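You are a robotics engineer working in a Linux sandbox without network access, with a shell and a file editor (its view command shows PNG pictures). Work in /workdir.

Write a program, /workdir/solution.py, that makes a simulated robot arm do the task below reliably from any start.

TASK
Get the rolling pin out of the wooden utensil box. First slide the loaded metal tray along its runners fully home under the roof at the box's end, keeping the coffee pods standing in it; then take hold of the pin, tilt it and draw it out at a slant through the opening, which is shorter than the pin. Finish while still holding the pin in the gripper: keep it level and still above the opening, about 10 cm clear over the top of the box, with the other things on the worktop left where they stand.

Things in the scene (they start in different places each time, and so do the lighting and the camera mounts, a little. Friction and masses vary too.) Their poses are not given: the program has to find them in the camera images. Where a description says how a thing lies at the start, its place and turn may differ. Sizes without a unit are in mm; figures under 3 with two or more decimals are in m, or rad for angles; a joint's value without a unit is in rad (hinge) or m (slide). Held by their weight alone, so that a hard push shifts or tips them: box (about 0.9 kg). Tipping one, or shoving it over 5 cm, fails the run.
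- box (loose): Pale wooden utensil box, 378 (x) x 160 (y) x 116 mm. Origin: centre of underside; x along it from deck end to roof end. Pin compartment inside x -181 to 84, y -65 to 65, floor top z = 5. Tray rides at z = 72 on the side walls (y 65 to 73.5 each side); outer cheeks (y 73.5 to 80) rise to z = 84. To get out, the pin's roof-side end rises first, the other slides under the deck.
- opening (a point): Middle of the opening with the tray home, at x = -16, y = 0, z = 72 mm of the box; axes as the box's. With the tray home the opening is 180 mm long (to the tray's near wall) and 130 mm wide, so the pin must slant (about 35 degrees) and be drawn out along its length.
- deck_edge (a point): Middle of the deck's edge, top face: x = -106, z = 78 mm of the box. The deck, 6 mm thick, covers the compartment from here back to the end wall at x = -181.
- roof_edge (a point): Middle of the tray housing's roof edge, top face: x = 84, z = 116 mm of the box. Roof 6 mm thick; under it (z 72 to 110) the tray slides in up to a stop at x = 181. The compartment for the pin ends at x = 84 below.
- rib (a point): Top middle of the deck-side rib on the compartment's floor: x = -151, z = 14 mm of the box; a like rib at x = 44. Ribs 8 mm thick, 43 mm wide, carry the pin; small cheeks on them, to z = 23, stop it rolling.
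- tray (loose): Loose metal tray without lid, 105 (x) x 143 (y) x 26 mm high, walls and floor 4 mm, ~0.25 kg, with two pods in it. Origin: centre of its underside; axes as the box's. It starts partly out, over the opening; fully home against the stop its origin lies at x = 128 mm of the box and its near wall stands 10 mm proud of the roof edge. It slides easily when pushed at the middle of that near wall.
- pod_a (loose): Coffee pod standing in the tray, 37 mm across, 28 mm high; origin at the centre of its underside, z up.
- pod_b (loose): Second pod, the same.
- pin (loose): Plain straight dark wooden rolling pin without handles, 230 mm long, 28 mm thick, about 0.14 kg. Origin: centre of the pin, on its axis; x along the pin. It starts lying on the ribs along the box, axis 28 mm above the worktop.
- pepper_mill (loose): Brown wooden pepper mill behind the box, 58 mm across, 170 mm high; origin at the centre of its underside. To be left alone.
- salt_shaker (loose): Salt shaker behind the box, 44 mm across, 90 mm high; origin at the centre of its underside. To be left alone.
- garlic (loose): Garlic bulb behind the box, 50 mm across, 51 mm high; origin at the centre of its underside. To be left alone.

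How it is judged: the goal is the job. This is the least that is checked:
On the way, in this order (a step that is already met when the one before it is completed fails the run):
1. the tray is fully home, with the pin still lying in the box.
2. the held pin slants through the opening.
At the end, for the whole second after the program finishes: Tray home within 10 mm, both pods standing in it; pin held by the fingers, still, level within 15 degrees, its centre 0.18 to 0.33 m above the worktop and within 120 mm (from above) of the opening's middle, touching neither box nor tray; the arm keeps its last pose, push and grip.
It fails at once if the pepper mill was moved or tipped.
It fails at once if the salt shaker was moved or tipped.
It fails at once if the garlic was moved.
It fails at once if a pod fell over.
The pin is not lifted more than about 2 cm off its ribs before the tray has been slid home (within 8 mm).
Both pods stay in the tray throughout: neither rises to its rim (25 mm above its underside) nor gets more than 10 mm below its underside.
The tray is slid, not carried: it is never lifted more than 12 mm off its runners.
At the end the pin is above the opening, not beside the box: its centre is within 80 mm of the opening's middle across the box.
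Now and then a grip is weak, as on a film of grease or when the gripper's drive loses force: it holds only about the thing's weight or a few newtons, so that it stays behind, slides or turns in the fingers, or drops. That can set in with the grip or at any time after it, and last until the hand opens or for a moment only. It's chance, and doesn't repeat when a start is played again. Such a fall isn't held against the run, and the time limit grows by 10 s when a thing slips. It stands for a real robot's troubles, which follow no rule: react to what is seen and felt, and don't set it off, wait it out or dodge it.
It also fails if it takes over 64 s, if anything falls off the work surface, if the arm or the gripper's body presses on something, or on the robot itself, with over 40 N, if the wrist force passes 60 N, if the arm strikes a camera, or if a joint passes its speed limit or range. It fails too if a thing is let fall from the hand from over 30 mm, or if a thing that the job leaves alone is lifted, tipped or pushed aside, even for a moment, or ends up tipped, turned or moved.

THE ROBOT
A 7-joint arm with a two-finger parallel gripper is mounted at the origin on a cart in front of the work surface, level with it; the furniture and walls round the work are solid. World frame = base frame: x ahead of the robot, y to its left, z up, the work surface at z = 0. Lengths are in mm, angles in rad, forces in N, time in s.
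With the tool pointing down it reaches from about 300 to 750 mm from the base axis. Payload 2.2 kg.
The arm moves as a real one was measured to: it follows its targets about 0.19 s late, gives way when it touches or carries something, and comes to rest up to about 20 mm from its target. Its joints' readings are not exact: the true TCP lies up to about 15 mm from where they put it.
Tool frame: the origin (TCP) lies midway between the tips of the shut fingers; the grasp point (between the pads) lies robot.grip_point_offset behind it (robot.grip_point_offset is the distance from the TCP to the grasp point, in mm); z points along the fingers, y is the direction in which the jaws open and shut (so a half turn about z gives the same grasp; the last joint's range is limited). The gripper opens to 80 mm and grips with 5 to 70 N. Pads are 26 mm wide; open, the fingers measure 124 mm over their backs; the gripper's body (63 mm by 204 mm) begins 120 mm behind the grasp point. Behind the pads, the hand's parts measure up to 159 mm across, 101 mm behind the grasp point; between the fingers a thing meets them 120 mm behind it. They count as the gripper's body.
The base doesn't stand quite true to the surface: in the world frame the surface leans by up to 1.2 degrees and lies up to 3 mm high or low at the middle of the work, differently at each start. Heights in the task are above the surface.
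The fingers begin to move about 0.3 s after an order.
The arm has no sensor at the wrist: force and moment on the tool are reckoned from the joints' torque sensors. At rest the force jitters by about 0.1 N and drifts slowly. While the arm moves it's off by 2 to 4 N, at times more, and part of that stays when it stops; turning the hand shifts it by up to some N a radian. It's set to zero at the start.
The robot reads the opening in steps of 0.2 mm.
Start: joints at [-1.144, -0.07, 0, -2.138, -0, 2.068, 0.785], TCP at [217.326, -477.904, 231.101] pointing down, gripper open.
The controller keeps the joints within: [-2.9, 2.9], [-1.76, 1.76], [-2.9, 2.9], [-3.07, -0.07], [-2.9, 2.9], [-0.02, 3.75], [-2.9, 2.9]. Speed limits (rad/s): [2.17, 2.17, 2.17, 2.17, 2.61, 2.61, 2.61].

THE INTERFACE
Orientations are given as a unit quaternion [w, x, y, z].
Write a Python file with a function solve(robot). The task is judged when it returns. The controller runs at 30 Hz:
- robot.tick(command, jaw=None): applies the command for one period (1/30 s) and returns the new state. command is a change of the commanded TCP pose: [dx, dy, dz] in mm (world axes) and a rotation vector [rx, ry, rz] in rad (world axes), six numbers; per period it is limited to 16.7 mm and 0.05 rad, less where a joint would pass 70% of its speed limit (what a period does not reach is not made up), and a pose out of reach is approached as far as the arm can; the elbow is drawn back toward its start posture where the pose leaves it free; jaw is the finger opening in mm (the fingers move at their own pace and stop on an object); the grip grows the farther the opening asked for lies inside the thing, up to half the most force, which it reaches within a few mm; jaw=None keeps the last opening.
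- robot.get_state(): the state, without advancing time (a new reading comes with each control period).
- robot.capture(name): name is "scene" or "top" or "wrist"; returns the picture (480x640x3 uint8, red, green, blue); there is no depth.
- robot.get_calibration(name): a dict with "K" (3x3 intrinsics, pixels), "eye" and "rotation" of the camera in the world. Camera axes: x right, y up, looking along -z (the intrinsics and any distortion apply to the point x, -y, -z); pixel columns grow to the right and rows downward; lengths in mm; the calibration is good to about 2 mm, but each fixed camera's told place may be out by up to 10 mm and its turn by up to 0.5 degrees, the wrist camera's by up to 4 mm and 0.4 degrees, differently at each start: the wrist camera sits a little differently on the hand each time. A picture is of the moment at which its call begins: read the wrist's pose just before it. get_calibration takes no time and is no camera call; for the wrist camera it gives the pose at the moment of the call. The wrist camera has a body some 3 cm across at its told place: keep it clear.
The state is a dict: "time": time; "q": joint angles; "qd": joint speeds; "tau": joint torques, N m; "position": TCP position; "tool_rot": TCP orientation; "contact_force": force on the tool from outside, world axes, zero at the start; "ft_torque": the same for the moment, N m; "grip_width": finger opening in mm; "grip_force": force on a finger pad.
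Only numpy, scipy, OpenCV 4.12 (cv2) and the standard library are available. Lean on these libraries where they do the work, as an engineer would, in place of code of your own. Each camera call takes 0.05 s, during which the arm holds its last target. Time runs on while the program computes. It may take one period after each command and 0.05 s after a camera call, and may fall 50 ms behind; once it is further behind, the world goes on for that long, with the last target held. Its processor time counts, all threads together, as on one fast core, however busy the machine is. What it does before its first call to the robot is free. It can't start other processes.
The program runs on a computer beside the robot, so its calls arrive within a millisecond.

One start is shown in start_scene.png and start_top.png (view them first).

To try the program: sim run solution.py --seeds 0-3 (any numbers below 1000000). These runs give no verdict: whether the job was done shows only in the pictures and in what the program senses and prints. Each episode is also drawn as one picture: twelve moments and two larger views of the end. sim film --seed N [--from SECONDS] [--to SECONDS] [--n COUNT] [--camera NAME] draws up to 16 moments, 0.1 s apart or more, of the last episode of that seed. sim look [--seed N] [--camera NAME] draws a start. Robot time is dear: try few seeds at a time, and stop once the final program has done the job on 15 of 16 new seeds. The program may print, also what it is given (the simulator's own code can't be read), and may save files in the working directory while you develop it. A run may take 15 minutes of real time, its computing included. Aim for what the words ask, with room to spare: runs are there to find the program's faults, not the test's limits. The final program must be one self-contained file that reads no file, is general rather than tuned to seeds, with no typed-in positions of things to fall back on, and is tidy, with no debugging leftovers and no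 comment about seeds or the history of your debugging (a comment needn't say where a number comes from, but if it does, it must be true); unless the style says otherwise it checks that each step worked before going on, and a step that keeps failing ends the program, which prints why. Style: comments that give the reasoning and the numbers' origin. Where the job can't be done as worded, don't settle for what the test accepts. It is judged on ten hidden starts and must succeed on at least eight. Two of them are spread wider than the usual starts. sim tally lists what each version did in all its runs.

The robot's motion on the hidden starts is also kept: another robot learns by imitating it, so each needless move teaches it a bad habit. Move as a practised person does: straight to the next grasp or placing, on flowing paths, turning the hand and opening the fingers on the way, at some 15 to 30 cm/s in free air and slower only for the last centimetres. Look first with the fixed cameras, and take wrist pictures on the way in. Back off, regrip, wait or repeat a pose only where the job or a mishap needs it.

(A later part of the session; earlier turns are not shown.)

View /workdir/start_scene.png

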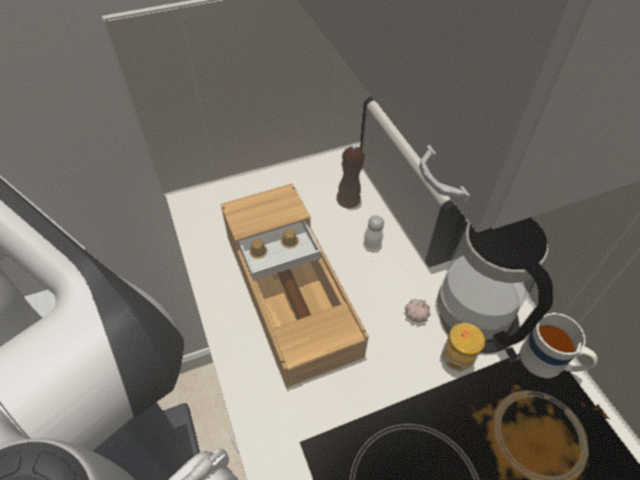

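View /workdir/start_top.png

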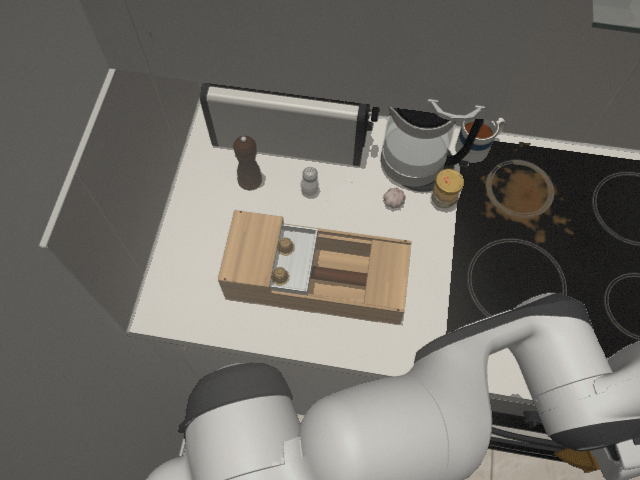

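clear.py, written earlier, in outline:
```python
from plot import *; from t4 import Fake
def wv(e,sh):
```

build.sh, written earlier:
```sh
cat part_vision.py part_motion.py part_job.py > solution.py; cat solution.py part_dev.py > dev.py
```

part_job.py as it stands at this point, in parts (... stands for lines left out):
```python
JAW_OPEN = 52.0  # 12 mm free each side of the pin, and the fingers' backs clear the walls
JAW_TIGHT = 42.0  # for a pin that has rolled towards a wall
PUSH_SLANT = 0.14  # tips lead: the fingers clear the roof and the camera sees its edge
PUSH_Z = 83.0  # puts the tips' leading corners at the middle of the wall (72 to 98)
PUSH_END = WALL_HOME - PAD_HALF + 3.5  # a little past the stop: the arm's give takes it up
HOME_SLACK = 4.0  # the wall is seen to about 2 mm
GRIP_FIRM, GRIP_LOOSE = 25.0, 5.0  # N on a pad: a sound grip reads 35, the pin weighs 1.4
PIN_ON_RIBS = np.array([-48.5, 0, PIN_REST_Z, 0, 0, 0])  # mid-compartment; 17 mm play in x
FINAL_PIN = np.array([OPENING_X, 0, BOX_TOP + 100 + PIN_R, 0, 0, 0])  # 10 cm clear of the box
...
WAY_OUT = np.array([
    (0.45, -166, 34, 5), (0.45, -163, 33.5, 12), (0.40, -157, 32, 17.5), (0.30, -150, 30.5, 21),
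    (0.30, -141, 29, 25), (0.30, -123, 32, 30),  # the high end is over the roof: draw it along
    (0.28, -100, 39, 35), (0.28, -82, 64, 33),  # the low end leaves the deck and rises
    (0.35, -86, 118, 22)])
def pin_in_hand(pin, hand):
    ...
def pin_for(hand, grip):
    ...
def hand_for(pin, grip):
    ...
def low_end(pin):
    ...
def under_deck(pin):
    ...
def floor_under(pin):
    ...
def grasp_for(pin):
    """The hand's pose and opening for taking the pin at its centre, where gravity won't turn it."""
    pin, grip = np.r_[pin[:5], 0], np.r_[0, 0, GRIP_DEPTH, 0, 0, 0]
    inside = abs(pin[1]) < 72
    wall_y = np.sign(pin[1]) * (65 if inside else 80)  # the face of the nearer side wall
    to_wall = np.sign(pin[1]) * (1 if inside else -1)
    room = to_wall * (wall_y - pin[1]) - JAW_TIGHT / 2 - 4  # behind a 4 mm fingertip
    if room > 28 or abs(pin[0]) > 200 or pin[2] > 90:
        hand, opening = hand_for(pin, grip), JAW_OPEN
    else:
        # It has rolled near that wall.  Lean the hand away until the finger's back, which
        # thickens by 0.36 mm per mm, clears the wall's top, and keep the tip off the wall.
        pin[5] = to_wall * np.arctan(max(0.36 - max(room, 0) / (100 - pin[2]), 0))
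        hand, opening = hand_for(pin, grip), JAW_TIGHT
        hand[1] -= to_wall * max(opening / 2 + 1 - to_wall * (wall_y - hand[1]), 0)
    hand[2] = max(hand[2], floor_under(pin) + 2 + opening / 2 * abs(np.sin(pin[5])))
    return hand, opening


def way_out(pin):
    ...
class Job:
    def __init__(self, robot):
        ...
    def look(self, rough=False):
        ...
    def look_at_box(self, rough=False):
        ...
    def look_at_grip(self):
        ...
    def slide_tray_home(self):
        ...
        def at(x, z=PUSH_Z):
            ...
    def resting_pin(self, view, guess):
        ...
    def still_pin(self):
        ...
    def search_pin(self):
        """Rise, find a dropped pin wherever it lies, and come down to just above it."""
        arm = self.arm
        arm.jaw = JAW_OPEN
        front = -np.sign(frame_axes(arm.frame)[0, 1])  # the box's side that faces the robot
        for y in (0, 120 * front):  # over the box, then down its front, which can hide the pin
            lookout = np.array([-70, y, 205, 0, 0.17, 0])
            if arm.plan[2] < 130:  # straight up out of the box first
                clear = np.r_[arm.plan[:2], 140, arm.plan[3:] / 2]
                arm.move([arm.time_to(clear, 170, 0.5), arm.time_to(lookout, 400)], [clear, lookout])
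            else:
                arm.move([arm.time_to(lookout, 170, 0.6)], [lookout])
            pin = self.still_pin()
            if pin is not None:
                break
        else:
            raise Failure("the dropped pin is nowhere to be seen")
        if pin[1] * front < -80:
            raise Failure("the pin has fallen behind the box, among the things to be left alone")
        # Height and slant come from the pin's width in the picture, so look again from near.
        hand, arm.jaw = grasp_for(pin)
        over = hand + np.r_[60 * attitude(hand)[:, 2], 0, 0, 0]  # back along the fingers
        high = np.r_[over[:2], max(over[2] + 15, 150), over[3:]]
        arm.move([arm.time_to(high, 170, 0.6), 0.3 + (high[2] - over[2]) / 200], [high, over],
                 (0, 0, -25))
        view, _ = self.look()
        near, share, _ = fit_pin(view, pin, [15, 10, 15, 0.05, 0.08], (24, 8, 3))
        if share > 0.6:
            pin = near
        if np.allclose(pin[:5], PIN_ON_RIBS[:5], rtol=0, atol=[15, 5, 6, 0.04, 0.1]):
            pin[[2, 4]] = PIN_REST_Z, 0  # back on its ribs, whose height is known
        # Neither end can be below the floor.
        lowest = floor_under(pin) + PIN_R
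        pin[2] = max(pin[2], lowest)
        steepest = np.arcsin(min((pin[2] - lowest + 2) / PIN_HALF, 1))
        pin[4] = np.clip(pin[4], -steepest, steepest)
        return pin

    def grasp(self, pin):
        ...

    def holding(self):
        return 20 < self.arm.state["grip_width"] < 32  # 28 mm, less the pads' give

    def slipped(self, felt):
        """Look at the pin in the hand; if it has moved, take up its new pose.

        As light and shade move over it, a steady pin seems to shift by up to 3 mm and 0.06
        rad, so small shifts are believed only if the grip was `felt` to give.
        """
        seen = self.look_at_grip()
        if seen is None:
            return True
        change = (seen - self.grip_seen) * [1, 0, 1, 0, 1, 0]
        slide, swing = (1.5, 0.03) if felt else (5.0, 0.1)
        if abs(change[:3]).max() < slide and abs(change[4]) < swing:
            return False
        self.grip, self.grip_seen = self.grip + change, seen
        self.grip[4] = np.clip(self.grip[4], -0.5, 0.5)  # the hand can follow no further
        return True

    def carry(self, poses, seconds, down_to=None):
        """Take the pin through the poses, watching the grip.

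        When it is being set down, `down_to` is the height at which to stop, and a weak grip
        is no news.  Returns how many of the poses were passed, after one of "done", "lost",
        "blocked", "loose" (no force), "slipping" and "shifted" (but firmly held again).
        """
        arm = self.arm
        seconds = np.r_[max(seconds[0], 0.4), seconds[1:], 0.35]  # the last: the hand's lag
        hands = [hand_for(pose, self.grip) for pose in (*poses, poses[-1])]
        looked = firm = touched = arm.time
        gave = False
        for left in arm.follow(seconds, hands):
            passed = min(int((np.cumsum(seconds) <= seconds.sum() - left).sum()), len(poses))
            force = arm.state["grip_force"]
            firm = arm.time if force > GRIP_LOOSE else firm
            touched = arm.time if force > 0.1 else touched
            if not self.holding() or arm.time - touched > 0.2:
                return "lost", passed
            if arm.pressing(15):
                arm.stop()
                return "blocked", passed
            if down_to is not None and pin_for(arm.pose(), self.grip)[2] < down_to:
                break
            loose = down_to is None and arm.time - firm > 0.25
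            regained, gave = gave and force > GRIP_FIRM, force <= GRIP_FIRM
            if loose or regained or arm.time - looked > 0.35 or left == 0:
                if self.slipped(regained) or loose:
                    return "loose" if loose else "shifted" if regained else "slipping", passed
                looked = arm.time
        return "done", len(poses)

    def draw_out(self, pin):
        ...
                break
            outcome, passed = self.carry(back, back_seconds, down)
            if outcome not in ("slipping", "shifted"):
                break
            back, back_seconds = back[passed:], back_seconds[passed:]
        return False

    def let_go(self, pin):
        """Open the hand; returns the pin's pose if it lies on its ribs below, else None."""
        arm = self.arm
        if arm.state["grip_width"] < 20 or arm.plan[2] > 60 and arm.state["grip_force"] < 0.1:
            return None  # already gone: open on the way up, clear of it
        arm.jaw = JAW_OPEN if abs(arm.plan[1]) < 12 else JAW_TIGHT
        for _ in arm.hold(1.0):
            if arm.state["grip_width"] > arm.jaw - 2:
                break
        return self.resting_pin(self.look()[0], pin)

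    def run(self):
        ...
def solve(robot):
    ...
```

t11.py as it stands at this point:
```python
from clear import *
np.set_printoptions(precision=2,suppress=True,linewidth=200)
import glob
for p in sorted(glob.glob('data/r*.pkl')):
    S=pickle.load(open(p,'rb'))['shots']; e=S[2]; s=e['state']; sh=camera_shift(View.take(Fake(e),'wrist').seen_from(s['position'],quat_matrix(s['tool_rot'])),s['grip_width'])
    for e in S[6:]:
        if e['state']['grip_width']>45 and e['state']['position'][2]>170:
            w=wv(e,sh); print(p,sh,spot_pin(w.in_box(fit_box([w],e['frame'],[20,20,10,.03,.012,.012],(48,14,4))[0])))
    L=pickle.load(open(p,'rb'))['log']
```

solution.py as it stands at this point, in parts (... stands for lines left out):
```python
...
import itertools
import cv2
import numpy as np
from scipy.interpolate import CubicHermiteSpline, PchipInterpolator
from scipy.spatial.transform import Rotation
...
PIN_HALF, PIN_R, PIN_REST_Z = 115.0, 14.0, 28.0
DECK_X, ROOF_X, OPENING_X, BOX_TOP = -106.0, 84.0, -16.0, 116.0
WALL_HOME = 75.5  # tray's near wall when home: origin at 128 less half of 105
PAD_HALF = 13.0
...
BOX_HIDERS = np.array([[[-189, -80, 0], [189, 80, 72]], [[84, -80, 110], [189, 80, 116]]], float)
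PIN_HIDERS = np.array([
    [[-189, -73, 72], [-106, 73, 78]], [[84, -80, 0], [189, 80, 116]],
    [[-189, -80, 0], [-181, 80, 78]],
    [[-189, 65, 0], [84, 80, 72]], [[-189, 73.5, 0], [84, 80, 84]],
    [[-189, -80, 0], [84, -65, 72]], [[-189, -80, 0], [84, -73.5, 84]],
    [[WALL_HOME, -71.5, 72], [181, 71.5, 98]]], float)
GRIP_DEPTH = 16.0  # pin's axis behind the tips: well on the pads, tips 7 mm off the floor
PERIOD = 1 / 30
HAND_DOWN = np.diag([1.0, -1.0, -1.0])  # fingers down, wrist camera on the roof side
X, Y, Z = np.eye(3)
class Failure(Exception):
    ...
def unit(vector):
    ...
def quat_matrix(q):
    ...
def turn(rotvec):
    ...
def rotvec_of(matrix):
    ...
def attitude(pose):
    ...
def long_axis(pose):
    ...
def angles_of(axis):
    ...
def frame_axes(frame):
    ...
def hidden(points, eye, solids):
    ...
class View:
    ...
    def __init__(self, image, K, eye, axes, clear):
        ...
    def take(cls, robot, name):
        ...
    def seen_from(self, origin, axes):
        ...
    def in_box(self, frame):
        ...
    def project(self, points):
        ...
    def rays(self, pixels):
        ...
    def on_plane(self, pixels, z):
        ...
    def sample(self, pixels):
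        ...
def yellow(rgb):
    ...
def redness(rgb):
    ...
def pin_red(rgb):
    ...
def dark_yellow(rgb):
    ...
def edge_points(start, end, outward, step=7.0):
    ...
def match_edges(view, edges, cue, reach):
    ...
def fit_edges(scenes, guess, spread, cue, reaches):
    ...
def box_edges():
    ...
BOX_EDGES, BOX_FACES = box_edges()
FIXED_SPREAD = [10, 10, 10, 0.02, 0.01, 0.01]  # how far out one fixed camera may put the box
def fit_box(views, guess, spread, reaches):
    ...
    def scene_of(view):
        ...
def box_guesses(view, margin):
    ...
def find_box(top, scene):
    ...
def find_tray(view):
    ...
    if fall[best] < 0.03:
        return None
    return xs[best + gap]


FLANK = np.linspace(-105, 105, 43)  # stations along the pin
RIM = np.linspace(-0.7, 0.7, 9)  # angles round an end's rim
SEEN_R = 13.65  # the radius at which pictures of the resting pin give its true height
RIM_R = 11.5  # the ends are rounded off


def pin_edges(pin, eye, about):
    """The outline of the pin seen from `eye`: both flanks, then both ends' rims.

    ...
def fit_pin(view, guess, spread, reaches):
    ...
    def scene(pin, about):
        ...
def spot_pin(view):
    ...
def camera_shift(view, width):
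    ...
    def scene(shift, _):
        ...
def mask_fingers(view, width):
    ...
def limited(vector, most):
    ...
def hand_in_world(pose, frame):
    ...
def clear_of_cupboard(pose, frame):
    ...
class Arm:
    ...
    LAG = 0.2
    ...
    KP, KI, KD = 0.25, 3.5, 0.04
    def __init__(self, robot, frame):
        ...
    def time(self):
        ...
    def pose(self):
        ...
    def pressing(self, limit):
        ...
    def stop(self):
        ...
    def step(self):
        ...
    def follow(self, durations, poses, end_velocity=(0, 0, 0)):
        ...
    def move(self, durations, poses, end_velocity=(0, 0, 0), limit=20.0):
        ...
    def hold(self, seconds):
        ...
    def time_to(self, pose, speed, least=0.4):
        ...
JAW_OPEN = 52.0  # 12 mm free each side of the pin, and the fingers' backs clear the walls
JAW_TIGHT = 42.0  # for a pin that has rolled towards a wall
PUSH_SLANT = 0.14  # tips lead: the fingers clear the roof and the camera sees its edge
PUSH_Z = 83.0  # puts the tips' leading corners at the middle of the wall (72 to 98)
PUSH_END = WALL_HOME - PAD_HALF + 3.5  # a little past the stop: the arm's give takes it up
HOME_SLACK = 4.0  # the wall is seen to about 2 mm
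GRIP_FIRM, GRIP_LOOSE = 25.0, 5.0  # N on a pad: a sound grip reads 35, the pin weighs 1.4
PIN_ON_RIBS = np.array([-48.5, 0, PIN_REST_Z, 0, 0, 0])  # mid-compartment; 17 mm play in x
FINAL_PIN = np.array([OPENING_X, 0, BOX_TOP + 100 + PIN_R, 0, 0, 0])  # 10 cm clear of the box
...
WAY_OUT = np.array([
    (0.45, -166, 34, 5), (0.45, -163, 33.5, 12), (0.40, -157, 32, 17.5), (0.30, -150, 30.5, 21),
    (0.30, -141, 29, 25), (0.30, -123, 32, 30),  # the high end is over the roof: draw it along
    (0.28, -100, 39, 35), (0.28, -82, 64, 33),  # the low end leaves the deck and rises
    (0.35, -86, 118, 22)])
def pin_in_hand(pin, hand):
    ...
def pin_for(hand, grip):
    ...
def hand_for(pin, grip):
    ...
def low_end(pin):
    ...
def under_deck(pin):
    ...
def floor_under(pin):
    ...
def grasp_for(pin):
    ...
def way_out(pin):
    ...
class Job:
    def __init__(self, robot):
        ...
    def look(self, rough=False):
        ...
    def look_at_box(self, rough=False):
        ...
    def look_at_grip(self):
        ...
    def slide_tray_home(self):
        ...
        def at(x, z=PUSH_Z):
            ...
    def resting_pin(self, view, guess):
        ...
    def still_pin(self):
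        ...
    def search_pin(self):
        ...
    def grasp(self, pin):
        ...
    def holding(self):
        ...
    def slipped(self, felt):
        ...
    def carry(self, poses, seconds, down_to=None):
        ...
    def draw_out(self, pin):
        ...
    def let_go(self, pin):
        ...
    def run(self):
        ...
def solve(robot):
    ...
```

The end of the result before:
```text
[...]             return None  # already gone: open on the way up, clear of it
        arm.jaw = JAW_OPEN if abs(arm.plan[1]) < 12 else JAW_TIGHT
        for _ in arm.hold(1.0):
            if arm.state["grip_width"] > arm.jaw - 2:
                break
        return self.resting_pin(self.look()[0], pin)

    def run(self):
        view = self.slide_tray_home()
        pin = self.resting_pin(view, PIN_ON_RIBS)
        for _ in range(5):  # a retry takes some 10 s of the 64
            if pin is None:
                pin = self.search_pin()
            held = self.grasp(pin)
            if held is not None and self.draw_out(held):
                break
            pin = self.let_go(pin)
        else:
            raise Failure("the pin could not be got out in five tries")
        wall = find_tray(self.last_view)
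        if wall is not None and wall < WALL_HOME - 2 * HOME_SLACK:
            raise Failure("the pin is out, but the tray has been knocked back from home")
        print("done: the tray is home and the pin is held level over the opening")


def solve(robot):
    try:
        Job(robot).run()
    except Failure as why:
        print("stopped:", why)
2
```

```bash
cd /workdir; python3 - <<'E'
def rep(a,b):
    global s
    assert s.count(a)==1,a
    s=s.replace(a,b)
s=open('part_job.py').read()
a=s.index('    def carry('); b=s.index('    def let_go')
s=s[:a]+'''    def carry(self, poses, times, start=0.0, down_to=None):
        """Take the pin through the timed poses from the time `start` on, watching the grip.

        When it is being set down, `down_to` is the height at which to stop, and a loose grip
        is no news.  Returns the outcome, one of "done", "lost", "blocked", "loose" (no force),
        "slipping" and "shifted" (but firmly held again), and the time reached on the path.
        """
        arm = self.arm
        first = min(np.searchsorted(times, start + 0.25), len(times) - 1)
        # The last pose is kept for 0.35 s more, until the lagging hand has got there.
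        seconds = np.r_[max(times[first] - start, 0.25), np.diff(times[first:]), 0.35]
        hands = [hand_for(pose, self.grip) for pose in (*poses[first:], poses[-1])]
        looked = firm = touched = arm.time
        gave = False
        for left in arm.follow(seconds, hands):
            reached = start + seconds.sum() - left
            force = arm.state["grip_force"]
            firm = arm.time if force > GRIP_LOOSE else firm
            touched = arm.time if force > 0.1 else touched
            if not self.holding() or arm.time - touched > 0.2:
                return "lost", reached
            if arm.pressing(15):
                arm.stop()
                return "blocked", reached
            if down_to is not None and pin_for(arm.pose(), self.grip)[2] < down_to:
                break
            loose = down_to is None and arm.time - firm > 0.25
            regained, gave = gave and force > GRIP_FIRM, force <= GRIP_FIRM
            if loose or regained or arm.time - looked > 0.35 or left == 0:
                if self.slipped(regained) or loose:
                    return "loose" if loose else "shifted" if regained else "slipping", reached
                looked = arm.time
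        return "done", reached

    def draw_out(self, pin):
        """Draw the held pin out to the finish; returns whether it got there.

        If the grip fails, the pin is taken back the way it came: a fresh grip needs the
        hand opened, and the pin must not be let fall.
        """
        poses, seconds = way_out(pin)
        times, total = np.cumsum(seconds), seconds.sum()
        outcome, reached = self.carry(poses, times)
        # Go on, once, with a pin still well between the pads if the grip has come back or
        # the pin is all but out.
        seated = self.grip[2] > 7 and abs(self.grip[0]) < 30 and abs(self.grip[4]) < 0.4
        if seated and (outcome == "shifted" or outcome == "slipping" and reached > times[-3]):
            print("the pin has moved in the fingers; going on with its new pose")
            outcome, reached = self.carry(poses, times, reached)
        if outcome == "done":
            return True
        print(f"pin {outcome} on the way out; taking it afresh")
        down = pin[2] + 8  # near enough to where it lay to let go, without pressing on it
        if outcome != "lost":
            reached = max(total - reached, 0) - 0.2  # with time to turn round
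            while reached < total + 1 and pin_for(self.arm.pose(), self.grip)[2] > down:
                outcome, reached = self.carry(poses[::-1], total - times[::-1], reached, down)
                if outcome not in ("slipping", "shifted"):  # else plan anew for its new pose
                    break
        return False

'''+s[b:]
rep('''        As light and shade move over it, a steady pin seems to shift by up to 3 mm and 0.06
        rad, so small shifts are believed only if the grip was `felt` to give.''','''        As light and shade move over it, a steady pin seems to shift by up to 1.5 mm and 0.03
        rad, so small shifts are believed only if the grip was `felt` to give.''')
rep('''                arm.move([arm.time_to(clear, 170, 0.5), arm.time_to(lookout, 400)], [clear, lookout])''','''                arm.move([arm.time_to(clear, 170, 0.5), 0.55], [clear, lookout])''')
rep('''    """The hand's pose and opening for taking the pin at its centre, where gravity won't turn it."""''','''    """The hand's pose and opening to take the pin at its centre, where gravity won't turn it."""''')
open('part_job.py','w').write(s)
E
sh build.sh; cat > t15.py <<'E'
from clear import *
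import glob, solution
out={}
for p in sorted(glob.glob('data/r*.pkl')):
    S=pickle.load(open(p,'rb'))['shots']; e=S[2]; s=e['state']; sh=camera_shift(View.take(Fake(e),'wrist').seen_from(s['position'],quat_matrix(s['tool_rot'])),s['grip_width'])
    for j in (5,6):
      if j==6 and S[j]['state']['grip_force']<20: continue
      w=wv(S[j],sh); v=w.in_box(fit_box([w],S[j]['frame'],[5,5,2,.01,.003,.003],(16,4))[0])
      for r in (13.65,13.55,13.45):
        solution.SEEN_R=r; out.setdefault((r,j),[]).append(fit_pin(v,PIN_ON_RIBS,[15,3,30,.02,.002],(30,8,3))[0][2])
for k,v in sorted(out.items()): print(k,np.mean(v).round(1),np.std(v).round(1))
E
python3 t15.py
echo '{"5896":[3.5,6,27.3],"21264":[3.0,6,27.7],"14486":[1.2,0.12,27.9],"20609":[3.7,0.6,31]}' > inject.json; sim run dev.py --seeds 0-3
```

```text
(13.45, 5) 29.6 1.2
(13.45, 6) 30.6 0.9
(13.55, 5) 27.8 1.2
(13.55, 6) 29.4 0.9
(13.65, 5) 26.1 1.2
(13.65, 6) 28.2 0.9
seed 0: ran (23.38 s, 0.4 s of it while the program computed)
  peaks (forces smoothed over 0.04 s; joint_speed as a share of its limit): {'wrist_N': 3.14, 'joint_speed': 0.44}
  printed:
    key 5896
      6.55 slide_tray_home 75.5 
      6.55 resting_pin [-44.84  -0.18  27.98  -0.    -0.     0.  ] 
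      8.03 grasp [-44.71  -2.22  28.54   0.    -0.    -0.01] [ 0.77  0.   15.58  0.   -0.    0.  ]
      11.90 carry ('loose', np.float64(3.8667000000000007)) [ 0.77  0.   15.58  0.   -0.    0.  ]
    pin loose on the way out; taking it afresh
      15.85 carry ('done', np.float64(3.9433)) [ 0.77  0.   15.58  0.   -0.    0.  ]
      16.50 resting_pin [-43.45  -1.67  28.    -0.01   0.     0.  ] 
      17.65 grasp [-43.49  -2.13  28.05  -0.01  -0.    -0.  ] [ 0.17  0.   16.71  0.    0.    0.  ]
      22.03 carry ('done', np.float64(4.36)) [ 0.17  0.   16.71  0.    0.    0.  ]
    done: the tray is home and the pin is held level over the opening
seed 1: ran (25.87 s, 0.12 s of it while the program computed)
  peaks (forces smoothed over 0.04 s; joint_speed as a share of its limit): {'wrist_N': 4.47, 'joint_speed': 0.37}
  printed:
    key 21264
      6.98 slide_tray_home 76.0 
      6.98 resting_pin [-51.89   0.04  28.    -0.     0.     0.  ] 
      8.50 grasp [-51.02  -2.53  29.8   -0.    -0.     0.  ] [ 2.06  0.   16.23  0.   -0.    0.  ]
      11.92 carry ('loose', np.float64(3.416599999999999)) [ 0.2   0.   10.98  0.   -0.04  0.  ]
    pin loose on the way out; taking it afresh
      12.15 carry ('lost', np.float64(0.6768000000000018)) [ 0.2   0.   10.98  0.   -0.04  0.  ]
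      14.75 search_pin [-38.05   9.27  50.45  -0.03   0.3    0.  ] 
    the fingers did not close firmly on the pin
      16.48 grasp None [ 0.2   0.   10.98  0.   -0.04  0.  ]
      17.13 resting_pin None 
      19.98 search_pin [-38.02   8.73  50.67  -0.04   0.3    0.  ] 
      21.33 grasp [-36.72   8.23  50.54  -0.03   0.3   -0.  ] [ 2.81  0.   17.15  0.   -0.    0.  ]
      24.57 carry ('done', np.float64(3.21)) [ 2.81  0.   17.15  0.   -0.    0.  ]
    done: the tray is home and the pin is held level over the opening
seed 2: ran (13.6 s, 0.17 s of it while the program computed)
  peaks (forces smoothed over 0.04 s; joint_speed as a share of its limit): {'wrist_N': 2.38, 'joint_speed': 0.37}
  printed:
    key 14486
      6.40 slide_tray_home 76.0 
      6.40 resting_pin [-50.13  -0.33  27.98  -0.    -0.     0.  ] 
      7.92 grasp [-48.72  -1.54  28.26  -0.    -0.    -0.  ] [ 1.83  0.   15.78  0.   -0.    0.  ]
      9.38 carry ('shifted', np.float64(1.4667000000000003)) [ 1.03  0.   13.56  0.   -0.02  0.  ]
    the pin has moved in the fingers; going on with its new pose
      12.30 carry ('done', np.float64(4.360000000000001)) [ 1.03  0.   13.56  0.   -0.02  0.  ]
    done: the tray is home and the pin is held level over the opening
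seed 3: ran (19.4 s, 0.25 s of it while the program computed)
  peaks (forces smoothed over 0.04 s; joint_speed as a share of its limit): {'wrist_N': 2.53, 'joint_speed': 0.38}
  printed:
    key 20609
      7.08 slide_tray_home 75.5 
      7.08 resting_pin [-45.33  -0.35  27.99  -0.01   0.     0.  ] 
      8.57 grasp [-44.25  -0.02  28.21   0.01  -0.    -0.  ] [ 1.31  0.   16.6   0.   -0.    0.  ]
      12.55 carry ('lost', np.float64(4.0334)) [ 1.31  0.   16.6   0.   -0.    0.  ]
    pin lost on the way out; taking it afresh
      14.67 search_pin [-12.47   0.19 110.9   -0.01   0.21   0.  ] 
      16.02 grasp [-12.7   -1.4  110.45  -0.02   0.21   0.  ] [ 0.99  0.   17.48  0.    0.    0.  ]
      18.10 carry ('done', np.float64(2.0584546313882264)) [ 0.99  0.   17.48  0.    0.    0.  ]
    done: the tray is home and the pin is held level over the opening
seed 0 drawn, picture: /workdir/pics/film_53_0.png
seed 1 drawn, picture: /workdir/pics/film_53_1.png
seed 2 drawn, picture: /workdir/pics/film_53_2.png
seed 3 drawn, picture: /workdir/pics/film_53_3.png
4 run
```

```bash
cd /workdir; sed -i 's/SEEN_R = 13.65/SEEN_R = 13.6/' part_vision.py; sh build.sh; awk 'length>100' solution.py; python3 - <<'E'
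import ast,re
src=open('solution.py').read(); t=ast.parse(src)
names=[n.name for n in ast.walk(t) if isinstance(n,(ast.FunctionDef,ast.ClassDef))]+re.findall(r'\b[A-Z][A-Z_]{2,}\b',src)
print('unused',{n for n in names if len(re.findall(r'\b'+n+r'\b',src))<2})
E
sed -n '1,215p' solution.py; sim run solution.py --seeds 100-107
```

```text
                  edge_points((12.5, y + s * 2.4, -4), (12.5, y + s * 7.0, -16), X, 1.0)]  # the back
unused {'INTER_LINEAR', 'MORPH_CLOSE', 'INTER_NEAREST', 'PID'}
"""Slide the tray home, then draw the rolling pin out of the box at a slant.

Lengths are in mm, angles in rad.  All planning is done in the box's frame (x from
deck to roof, z up).  The fixed cameras give that frame roughly; wrist pictures taken
on the way pin it down relative to the hand, which cancels the error in the joints'
readings.  A pose in the box's frame is [x, y, z, yaw, slant, roll], where a positive
slant raises the roof-side end of the pin (or of the hand's x axis) and roll turns about
that axis.
"""
import itertools

import cv2
import numpy as np
from scipy.interpolate import CubicHermiteSpline, PchipInterpolator
from scipy.spatial.transform import Rotation

cv2.setNumThreads(1)  # all threads' time is charged together, so more gain nothing

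# ---- Sizes from the task's description ----
PIN_HALF, PIN_R, PIN_REST_Z = 115.0, 14.0, 28.0
DECK_X, ROOF_X, OPENING_X, BOX_TOP = -106.0, 84.0, -16.0, 116.0
WALL_HOME = 75.5  # tray's near wall when home: origin at 128 less half of 105
PAD_HALF = 13.0
# Solids as (low corner, high corner).  The box's outline can be hidden by its body and
# its roof; the pin by the deck, the roof end, the end wall, the sides and the tray.
BOX_HIDERS = np.array([[[-189, -80, 0], [189, 80, 72]], [[84, -80, 110], [189, 80, 116]]], float)
PIN_HIDERS = np.array([
    [[-189, -73, 72], [-106, 73, 78]], [[84, -80, 0], [189, 80, 116]],
    [[-189, -80, 0], [-181, 80, 78]],
    [[-189, 65, 0], [84, 80, 72]], [[-189, 73.5, 0], [84, 80, 84]],
    [[-189, -80, 0], [84, -65, 72]], [[-189, -80, 0], [84, -73.5, 84]],
    [[WALL_HOME, -71.5, 72], [181, 71.5, 98]]], float)

GRIP_DEPTH = 16.0  # pin's axis behind the tips: well on the pads, tips 7 mm off the floor
PERIOD = 1 / 30
HAND_DOWN = np.diag([1.0, -1.0, -1.0])  # fingers down, wrist camera on the roof side
X, Y, Z = np.eye(3)


class Failure(Exception):
    """A step that cannot be made to work; the message says why."""


# ------------------------------------------------------------------ geometry

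def unit(vector):
    return vector / np.linalg.norm(vector)


def quat_matrix(q):
    return Rotation.from_quat([q[1], q[2], q[3], q[0]]).as_matrix()


def turn(rotvec):
    return cv2.Rodrigues(np.asarray(rotvec, float))[0]


def rotvec_of(matrix):
    return cv2.Rodrigues(np.ascontiguousarray(matrix))[0].ravel()


def attitude(pose):
    return turn(Z * pose[3]) @ turn(-Y * pose[4]) @ turn(X * pose[5])


def long_axis(pose):
    yaw, slant = pose[3:5]
    return np.array([np.cos(yaw) * np.cos(slant), np.sin(yaw) * np.cos(slant), np.sin(slant)])


def angles_of(axis):
    """The yaw and slant of a unit vector."""
    return np.arctan2(axis[1], axis[0]), np.arcsin(axis[2])


def frame_axes(frame):
    """The box's frame is [x, y, z, yaw, lean about its x, lean about its y]."""
    return turn(Z * frame[3]) @ turn([frame[4], frame[5], 0])


def hidden(points, eye, solids):
    """Which points have one of the solids between them and the eye (slab test)."""
    ray = (eye - points)[:, None, None, :] + 1e-9
    t = (solids[None] - points[:, None, None, :]) / ray
    enter, leave = t.min(2).max(2), t.max(2).min(2)
    return (leave > np.maximum(enter, 0) + 0.004).any(1)  # grazing rays still see


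# -------------------------------------------------------------------- vision

class View:
    """A picture with its camera: axes are columns right, down, forward."""

    def __init__(self, image, K, eye, axes, clear):
        self.image, self.K, self.eye, self.axes, self.clear = image, K, eye, axes, clear

    @classmethod
    def take(cls, robot, name):
        cal = robot.get_calibration(name)
        image = cv2.GaussianBlur(robot.capture(name).astype(np.float32), (5, 5), 0.8)
        axes = quat_matrix(cal["rotation"]) * [1, -1, -1]  # told as y up, looking along -z
        return cls(image, np.array(cal["K"]), np.array(cal["eye"], float), axes,
                   np.ones(image.shape[:2], np.uint8))

    def seen_from(self, origin, axes):
        """The same view, with coordinates taken in another frame."""
        return View(self.image, self.K, (self.eye - origin) @ axes, axes.T @ self.axes, self.clear)

    def in_box(self, frame):
        return self.seen_from(frame[:3], frame_axes(frame))

    def project(self, points):
        c = (points - self.eye) @ self.axes
        return c[..., :2] / np.maximum(c[..., 2:], 1.0) * self.K[0, 0] + self.K[:2, 2]

    def rays(self, pixels):
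        flat = (pixels - self.K[:2, 2]) / self.K[0, 0]
        return np.c_[flat, np.ones(len(flat))] @ self.axes.T

    def on_plane(self, pixels, z):
        rays = self.rays(pixels)
        return self.eye + rays * (z - self.eye[2]) / rays[:, 2:]

    def sample(self, pixels):
        """Colours at a 2-D array of pixels, and which of them show the scene."""
        at = pixels.astype(np.float32)
        return (cv2.remap(self.image, at, None, cv2.INTER_LINEAR),
                cv2.remap(self.clear, at, None, cv2.INTER_NEAREST) > 0)


# Each colour cue returns a ratio, which shadows leave alone and so says what an edge
# is, and a linear measure, which blur does not skew and so says where it is.

def yellow(rgb):
    """High on wood and on the fingers, low on the worktop and the tray."""
    warm, blue = rgb[..., 0] + rgb[..., 1], 2 * rgb[..., 2]
    return (warm - blue) / (warm + blue + 24), warm - blue


def redness(rgb):
    """About 0.15 to 0.35 on the pin, under 0.12 on pale wood, near 0 on tray and worktop."""
    return (rgb[..., 0] - rgb[..., 1]) / (rgb[..., 0] + rgb[..., 1] + 8)


def pin_red(rgb):
    """High on the pin.

    The ratio is squared so that a step from wood to tray cannot pass for the pin's edge.
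    The pin has about 1.6 times as much red as green, so the linear measure is near zero on
    it in light and shade alike, and below zero on all that is behind it.
    """
    return 6 * np.maximum(redness(rgb), 0) ** 2, rgb[..., 0] - 1.6 * rgb[..., 1]


def dark_yellow(rgb):
    """High on the fingers, which are darker than the floor behind them."""
    return yellow(rgb)[0], -rgb[..., 2]


def edge_points(start, end, outward, step=7.0):
    """Rows of (point, tangent, outward direction) along a straight edge."""
    start, end = np.array(start, float), np.array(end, float)
    length = np.linalg.norm(end - start)
    count = max(int(length / step), 2)
    rows = np.empty((count, 3, 3))
    rows[:, 0] = start + np.outer((np.arange(count) + 0.5) / count, end - start)
    rows[:, 1], rows[:, 2] = (end - start) / length, outward
    return rows


def match_edges(view, edges, cue, reach):
    """Search across each model edge, `reach` pixels each way, for the cue's fall.

    Returns how far along the search direction it lies, those directions, which edges
    were found and which were in sight at all.
    """
    at = view.project(edges[:, 0])
    along = view.project(edges[:, 0] + edges[:, 1]) - at
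    normal = along[:, ::-1] * [1, -1] / (np.linalg.norm(along, axis=1)[:, None] + 1e-9)
    out = view.project(edges[:, 0] + edges[:, 2]) - at
    normal *= np.sign((normal * out).sum(1))[:, None]
    steps = np.arange(-reach - 3, reach + 4)
    rgb, clear = view.sample(at[:, None] + steps[:, None] * normal[:, None])
    ratio, linear = cue(rgb)
    fall = (ratio[:, :-6] - ratio[:, 6:]) * (clear[:, :-6] & clear[:, 6:])
    slope = np.maximum(linear[:, 2:-4] - linear[:, 4:-2], 0)
    score = np.where(fall > 0.03, np.minimum(fall, 0.3) * slope, 0)  # 0.03: above noise
    best = score.argmax(1)
    if cue is pin_red:  # nothing on the pin looks like its edge, so take the innermost
        peak = (score[:, :-1] >= score[:, 1:]) & (score[:, :-1] > 0.2)
        peak &= score[:, :-1] > 0.2 * score.max(1, keepdims=True)
        best = np.where(peak.any(1), peak.argmax(1), best)
    row, inner = np.arange(len(best)), np.clip(best, 1, 2 * reach - 1)
    a, b, c = (slope[row, inner + k] for k in (-1, 0, 1))
    offset = inner - reach + np.clip(0.5 * (c - a) / np.maximum(2 * b - a - c, 1e-6), -1, 1)
    in_sight = clear[:, reach] & clear[:, reach + 6]
    return offset, normal, score[row, best] > 0.2, in_sight


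def fit_edges(scenes, guess, spread, cue, reaches):
    """Fit parameters so that model edges lie on the pictures' edges.

    A scene is a function from (parameters, parameters being linearised about) to (view,
    edges), paired with the solids that can hide those edges.  `spread` is the prior's
    standard deviation about the guess.  The search narrows through `reaches`, and each
    search is followed by a robust Gauss-Newton step.  Returns the parameters, which
    edges agree with them, and which were in sight.
    """
    guess, spread = np.array(guess, float), np.array(spread, float)
    params = guess.copy()
    for reach in reaches:
        parts = []
        for scene, solids in scenes:
            view, edges = scene(params, params)
            at = view.project(edges[:, 0])
seed 100: ran (13.23 s)
  peaks (forces smoothed over 0.04 s; joint_speed as a share of its limit): {'wrist_N': 2.18, 'joint_speed': 0.42}
  printed:
    done: the tray is home and the pin is held level over the opening
seed 101: ran (13.9 s, 0.07 s of it while the program computed)
  peaks (forces smoothed over 0.04 s; joint_speed as a share of its limit): {'wrist_N': 4.7, 'joint_speed': 0.36}
  printed:
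    done: the tray is home and the pin is held level over the opening
seed 102: ran (13.5 s, 0.07 s of it while the program computed)
  peaks (forces smoothed over 0.04 s; joint_speed as a share of its limit): {'wrist_N': 4.82, 'joint_speed': 0.45}
  printed:
    done: the tray is home and the pin is held level over the opening
seed 103: ran (13.81 s, 0.07 s of it while the program computed)
  peaks (forces smoothed over 0.04 s; joint_speed as a share of its limit): {'wrist_N': 2.27, 'joint_speed': 0.38}
  printed:
    done: the tray is home and the pin is held level over the opening
seed 104: ran (13.7 s)
  peaks (forces smoothed over 0.04 s; joint_speed as a share of its limit): {'wrist_N': 2.41, 'joint_speed': 0.41}
  printed:
    done: the tray is home and the pin is held level over the opening
seed 105: ran (13.87 s)
  peaks (forces smoothed over 0.04 s; joint_speed as a share of its limit): {'wrist_N': 3.19, 'joint_speed': 0.39}
  printed:
    done: the tray is home and the pin is held level over the opening
seed 106: ran (13.43 s)
  peaks (forces smoothed over 0.04 s; joint_speed as a share of its limit): {'wrist_N': 2.09, 'joint_speed': 0.36}
  printed:
    done: the tray is home and the pin is held level over the opening
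seed 107: ran (13.88 s, 0.05 s of it while the program computed)
  peaks (forces smoothed over 0.04 s; joint_speed as a share of its limit): {'wrist_N': 2.72, 'joint_speed': 0.37}
  printed:
    done: the tray is home and the pin is held level over the opening
seed 100 drawn, picture: /workdir/pics/film_61_100.png
seed 101 drawn, picture: /workdir/pics/film_61_101.png
seed 102 drawn, picture: /workdir/pics/film_61_102.png
seed 103 drawn, picture: /workdir/pics/film_61_103.png
seed 104 drawn, picture: /workdir/pics/film_61_104.png
seed 105 drawn, picture: /workdir/pics/film_61_105.png
seed 106 drawn, picture: /workdir/pics/film_61_106.png
seed 107 drawn, picture: /workdir/pics/film_61_107.png
8 run
```

```bash
cd /workdir; sim run solution.py --seeds 108-115 | grep -v drawn; python3 - <<'E'
import cv2,glob,numpy as np
fs=[sorted(glob.glob(f'pics/film_*_{s}.png'))[-1] for s in range(100,116)]
ims=[cv2.resize(cv2.imread(f)[675:],(640,240)) for f in fs]; ims+= [ims[0]*0]*2
cv2.imwrite('pics/z.png',np.vstack([np.hstack(ims[i:i+3]) for i in range(0,18,3)]))
E
sim tally solution.py; sim film --seed 102 --from 3.8 --to 11.3 --n 16 --camera wrist
```

View /workdir/pics/z.png

```text
seed 108: ran (14.23 s, 0.4 s of it while the program computed)
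  peaks (forces smoothed over 0.04 s; joint_speed as a share of its limit): {'wrist_N': 2.23, 'joint_speed': 0.38}
  printed:
    done: the tray is home and the pin is held level over the opening
seed 109: ran (13.68 s, 0.15 s of it while the program computed)
  peaks (forces smoothed over 0.04 s; joint_speed as a share of its limit): {'wrist_N': 2.82, 'joint_speed': 0.44}
  printed:
    done: the tray is home and the pin is held level over the opening
seed 110: ran (14.21 s, 0.24 s of it while the program computed)
  peaks (forces smoothed over 0.04 s; joint_speed as a share of its limit): {'wrist_N': 4.92, 'joint_speed': 0.36}
  printed:
    done: the tray is home and the pin is held level over the opening
seed 111: ran (13.87 s, 0.2 s of it while the program computed)
  peaks (forces smoothed over 0.04 s; joint_speed as a share of its limit): {'wrist_N': 2.65, 'joint_speed': 0.38}
  printed:
    done: the tray is home and the pin is held level over the opening
seed 112: ran (13.87 s)
  peaks (forces smoothed over 0.04 s; joint_speed as a share of its limit): {'wrist_N': 3.59, 'joint_speed': 0.47}
  printed:
    done: the tray is home and the pin is held level over the opening
seed 113: ran (13.93 s)
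  peaks (forces smoothed over 0.04 s; joint_speed as a share of its limit): {'wrist_N': 4.16, 'joint_speed': 0.38}
  printed:
    done: the tray is home and the pin is held level over the opening
seed 114: ran (13.83 s)
  peaks (forces smoothed over 0.04 s; joint_speed as a share of its limit): {'wrist_N': 2.98, 'joint_speed': 0.35}
  printed:
    done: the tray is home and the pin is held level over the opening
seed 115: ran (14.5 s, 0.3 s of it while the program computed)
  peaks (forces smoothed over 0.04 s; joint_speed as a share of its limit): {'wrist_N': 2.18, 'joint_speed': 0.36}
  printed:
    done: the tray is home and the pin is held level over the opening
8 run
versions 1-1: 8 runs
version 2, fly.py: 2 runs, on seeds 0-1; peak wrist force 1 N, highest fall 0 mm, largest shift of a thing to be left alone 2 mm
version 3, dev.py: 2 runs, on seeds 0-1; peak wrist force 2 N, highest fall 0 mm, largest shift of a thing to be left alone 2 mm
version 4, dev.py: 8 runs, on seeds 2-9; peak wrist force 4 N, highest fall 0 mm, largest shift of a thing to be left alone 2 mm
version 5, dev.py: 6 runs, on seeds 0-5; peak wrist force 15 N, highest fall 72 mm, largest shift of a thing to be left alone 2 mm
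version 6, dev.py: 5 runs, on seeds 0-4; peak wrist force 11 N, highest fall 168 mm, largest shift of a thing to be left alone 2 mm
version 7, dev.py: 4 runs, on seeds 3-6; peak wrist force 61 N, highest fall 153 mm, largest shift of a thing to be left alone 7 mm
version 8, dev.py: 3 runs, on seeds 3-5; peak wrist force 20 N, highest fall 181 mm, largest shift of a thing to be left alone 1 mm
version 9, dev.py: 2 runs, on seeds 3-4; peak wrist force 10 N, highest fall 19 mm, largest shift of a thing to be left alone 0 mm
version 10, dev_far.py: 1 runs, on seeds 1; peak wrist force 2 N, highest fall 0 mm, largest shift of a thing to be left alone 1 mm
version 11, dev.py: 8 runs, on seeds 10-17; peak wrist force 4 N, highest fall 0 mm, largest shift of a thing to be left alone 2 mm
version 12, dev.py: 4 runs, on seeds 0-3; peak wrist force 4 N, highest fall 52 mm, largest shift of a thing to be left alone 2 mm
version 13, solution.py as it stands: 16 runs, on seeds 100-115; peak wrist force 5 N, highest fall 0 mm, largest shift of a thing to be left alone 2 mm
picture: /workdir/pics/part_3_102.png
```

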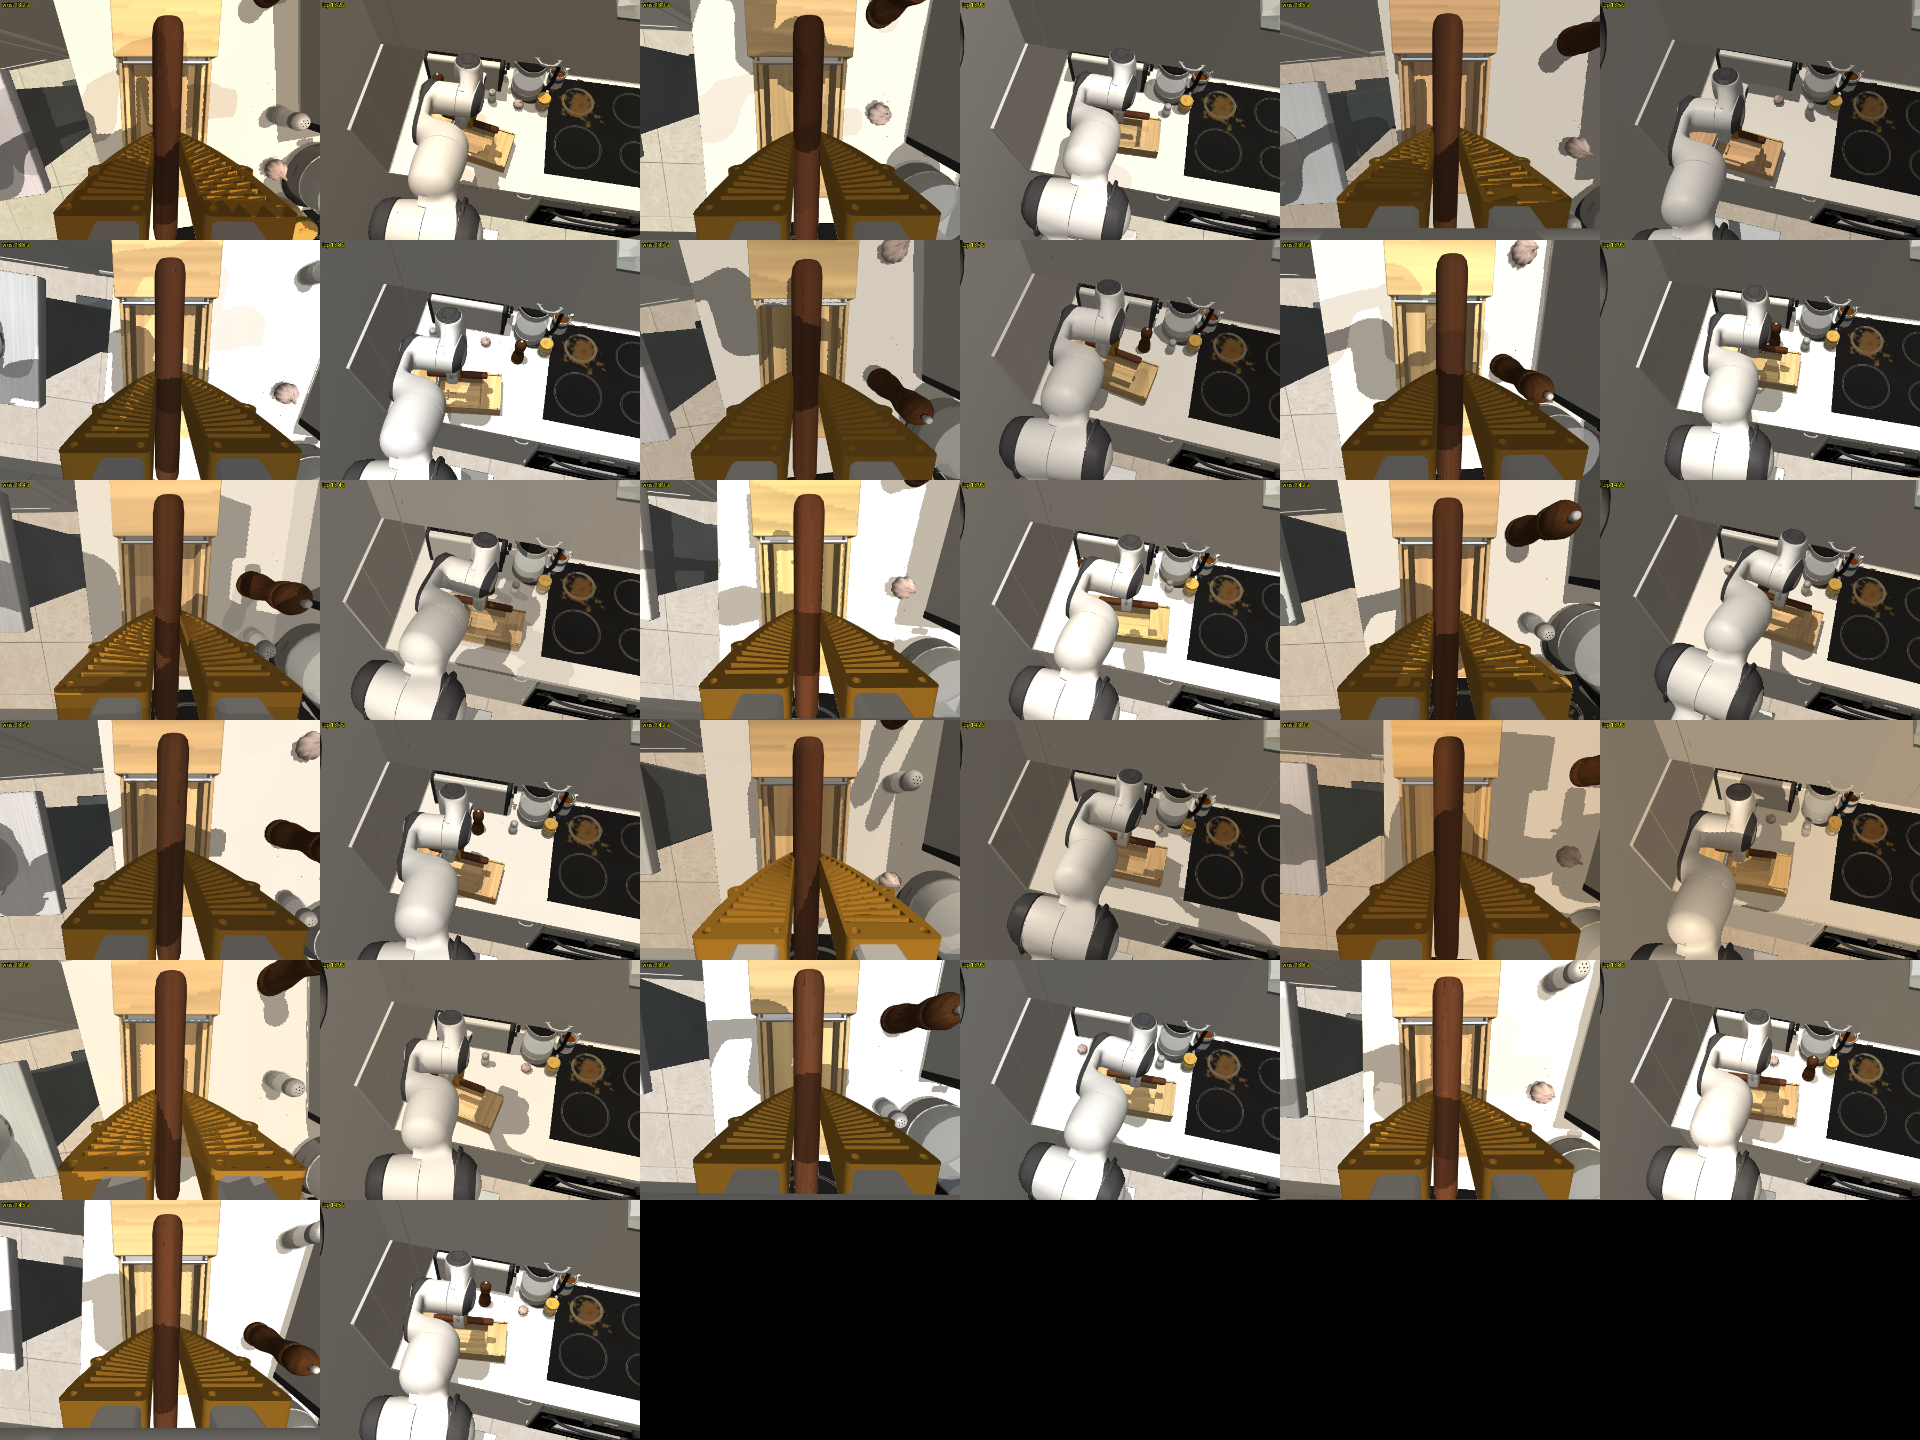

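View /workdir/pics/part_3_102.png

```bash
cd /workdir; mkdir -p dev && mv part_*.py t[0-9]*.py dev.py dev_far.py grab.py fly.py per.py kin.py path.py plot.py shots.py clear.py c2.py dist.py ident.py tune.py mont.py z.py build.sh inject.json out.txt data old dev/; rm -rf __pycache__; ls; grep -n -i -E "seed|debug|open\(|pickle" solution.py; sim tally solution.py | tail -1
```

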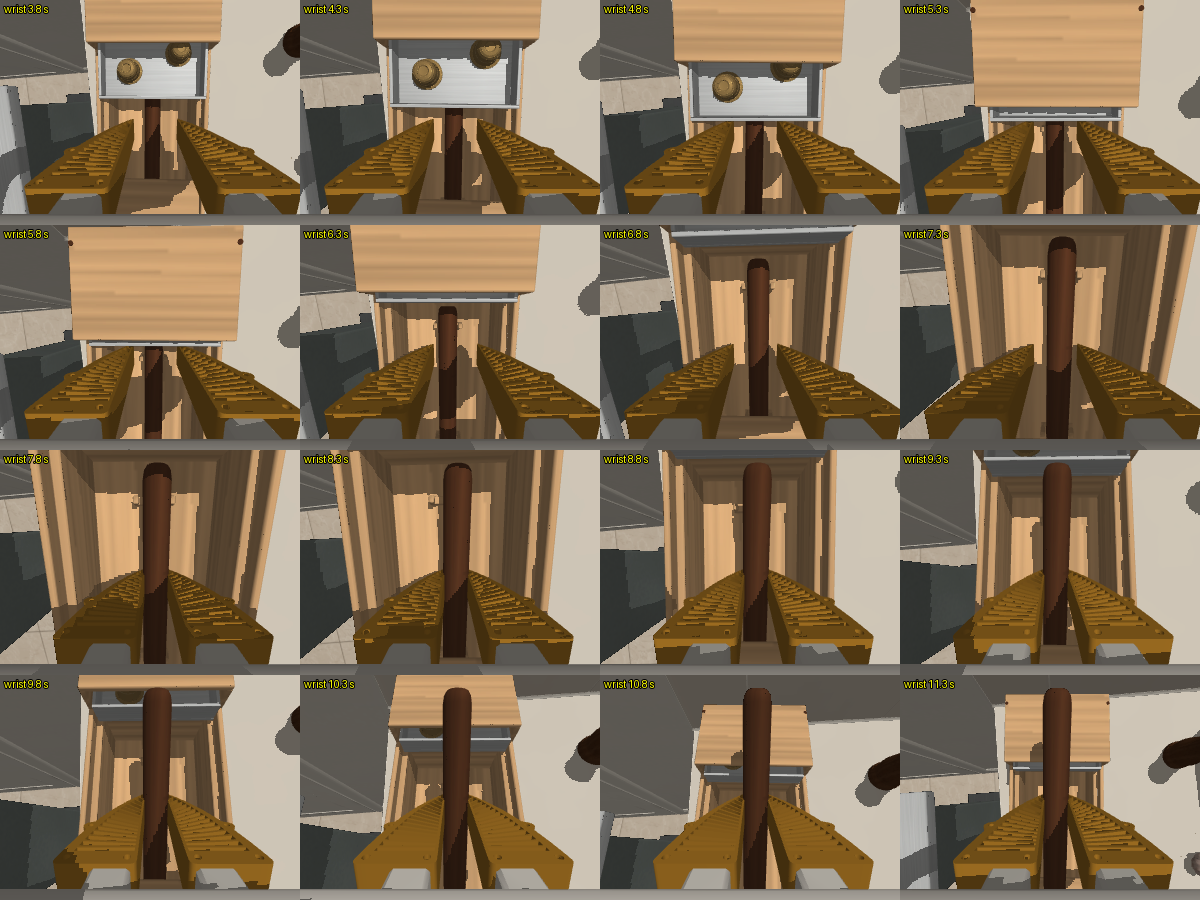

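```text
dev
pics
solution.py
start_scene.png
start_top.png
version 13, solution.py as it stands: 16 runs, on seeds 100-115; peak wrist force 5 N, highest fall 0 mm, largest shift of a thing to be left alone 2 mm
```

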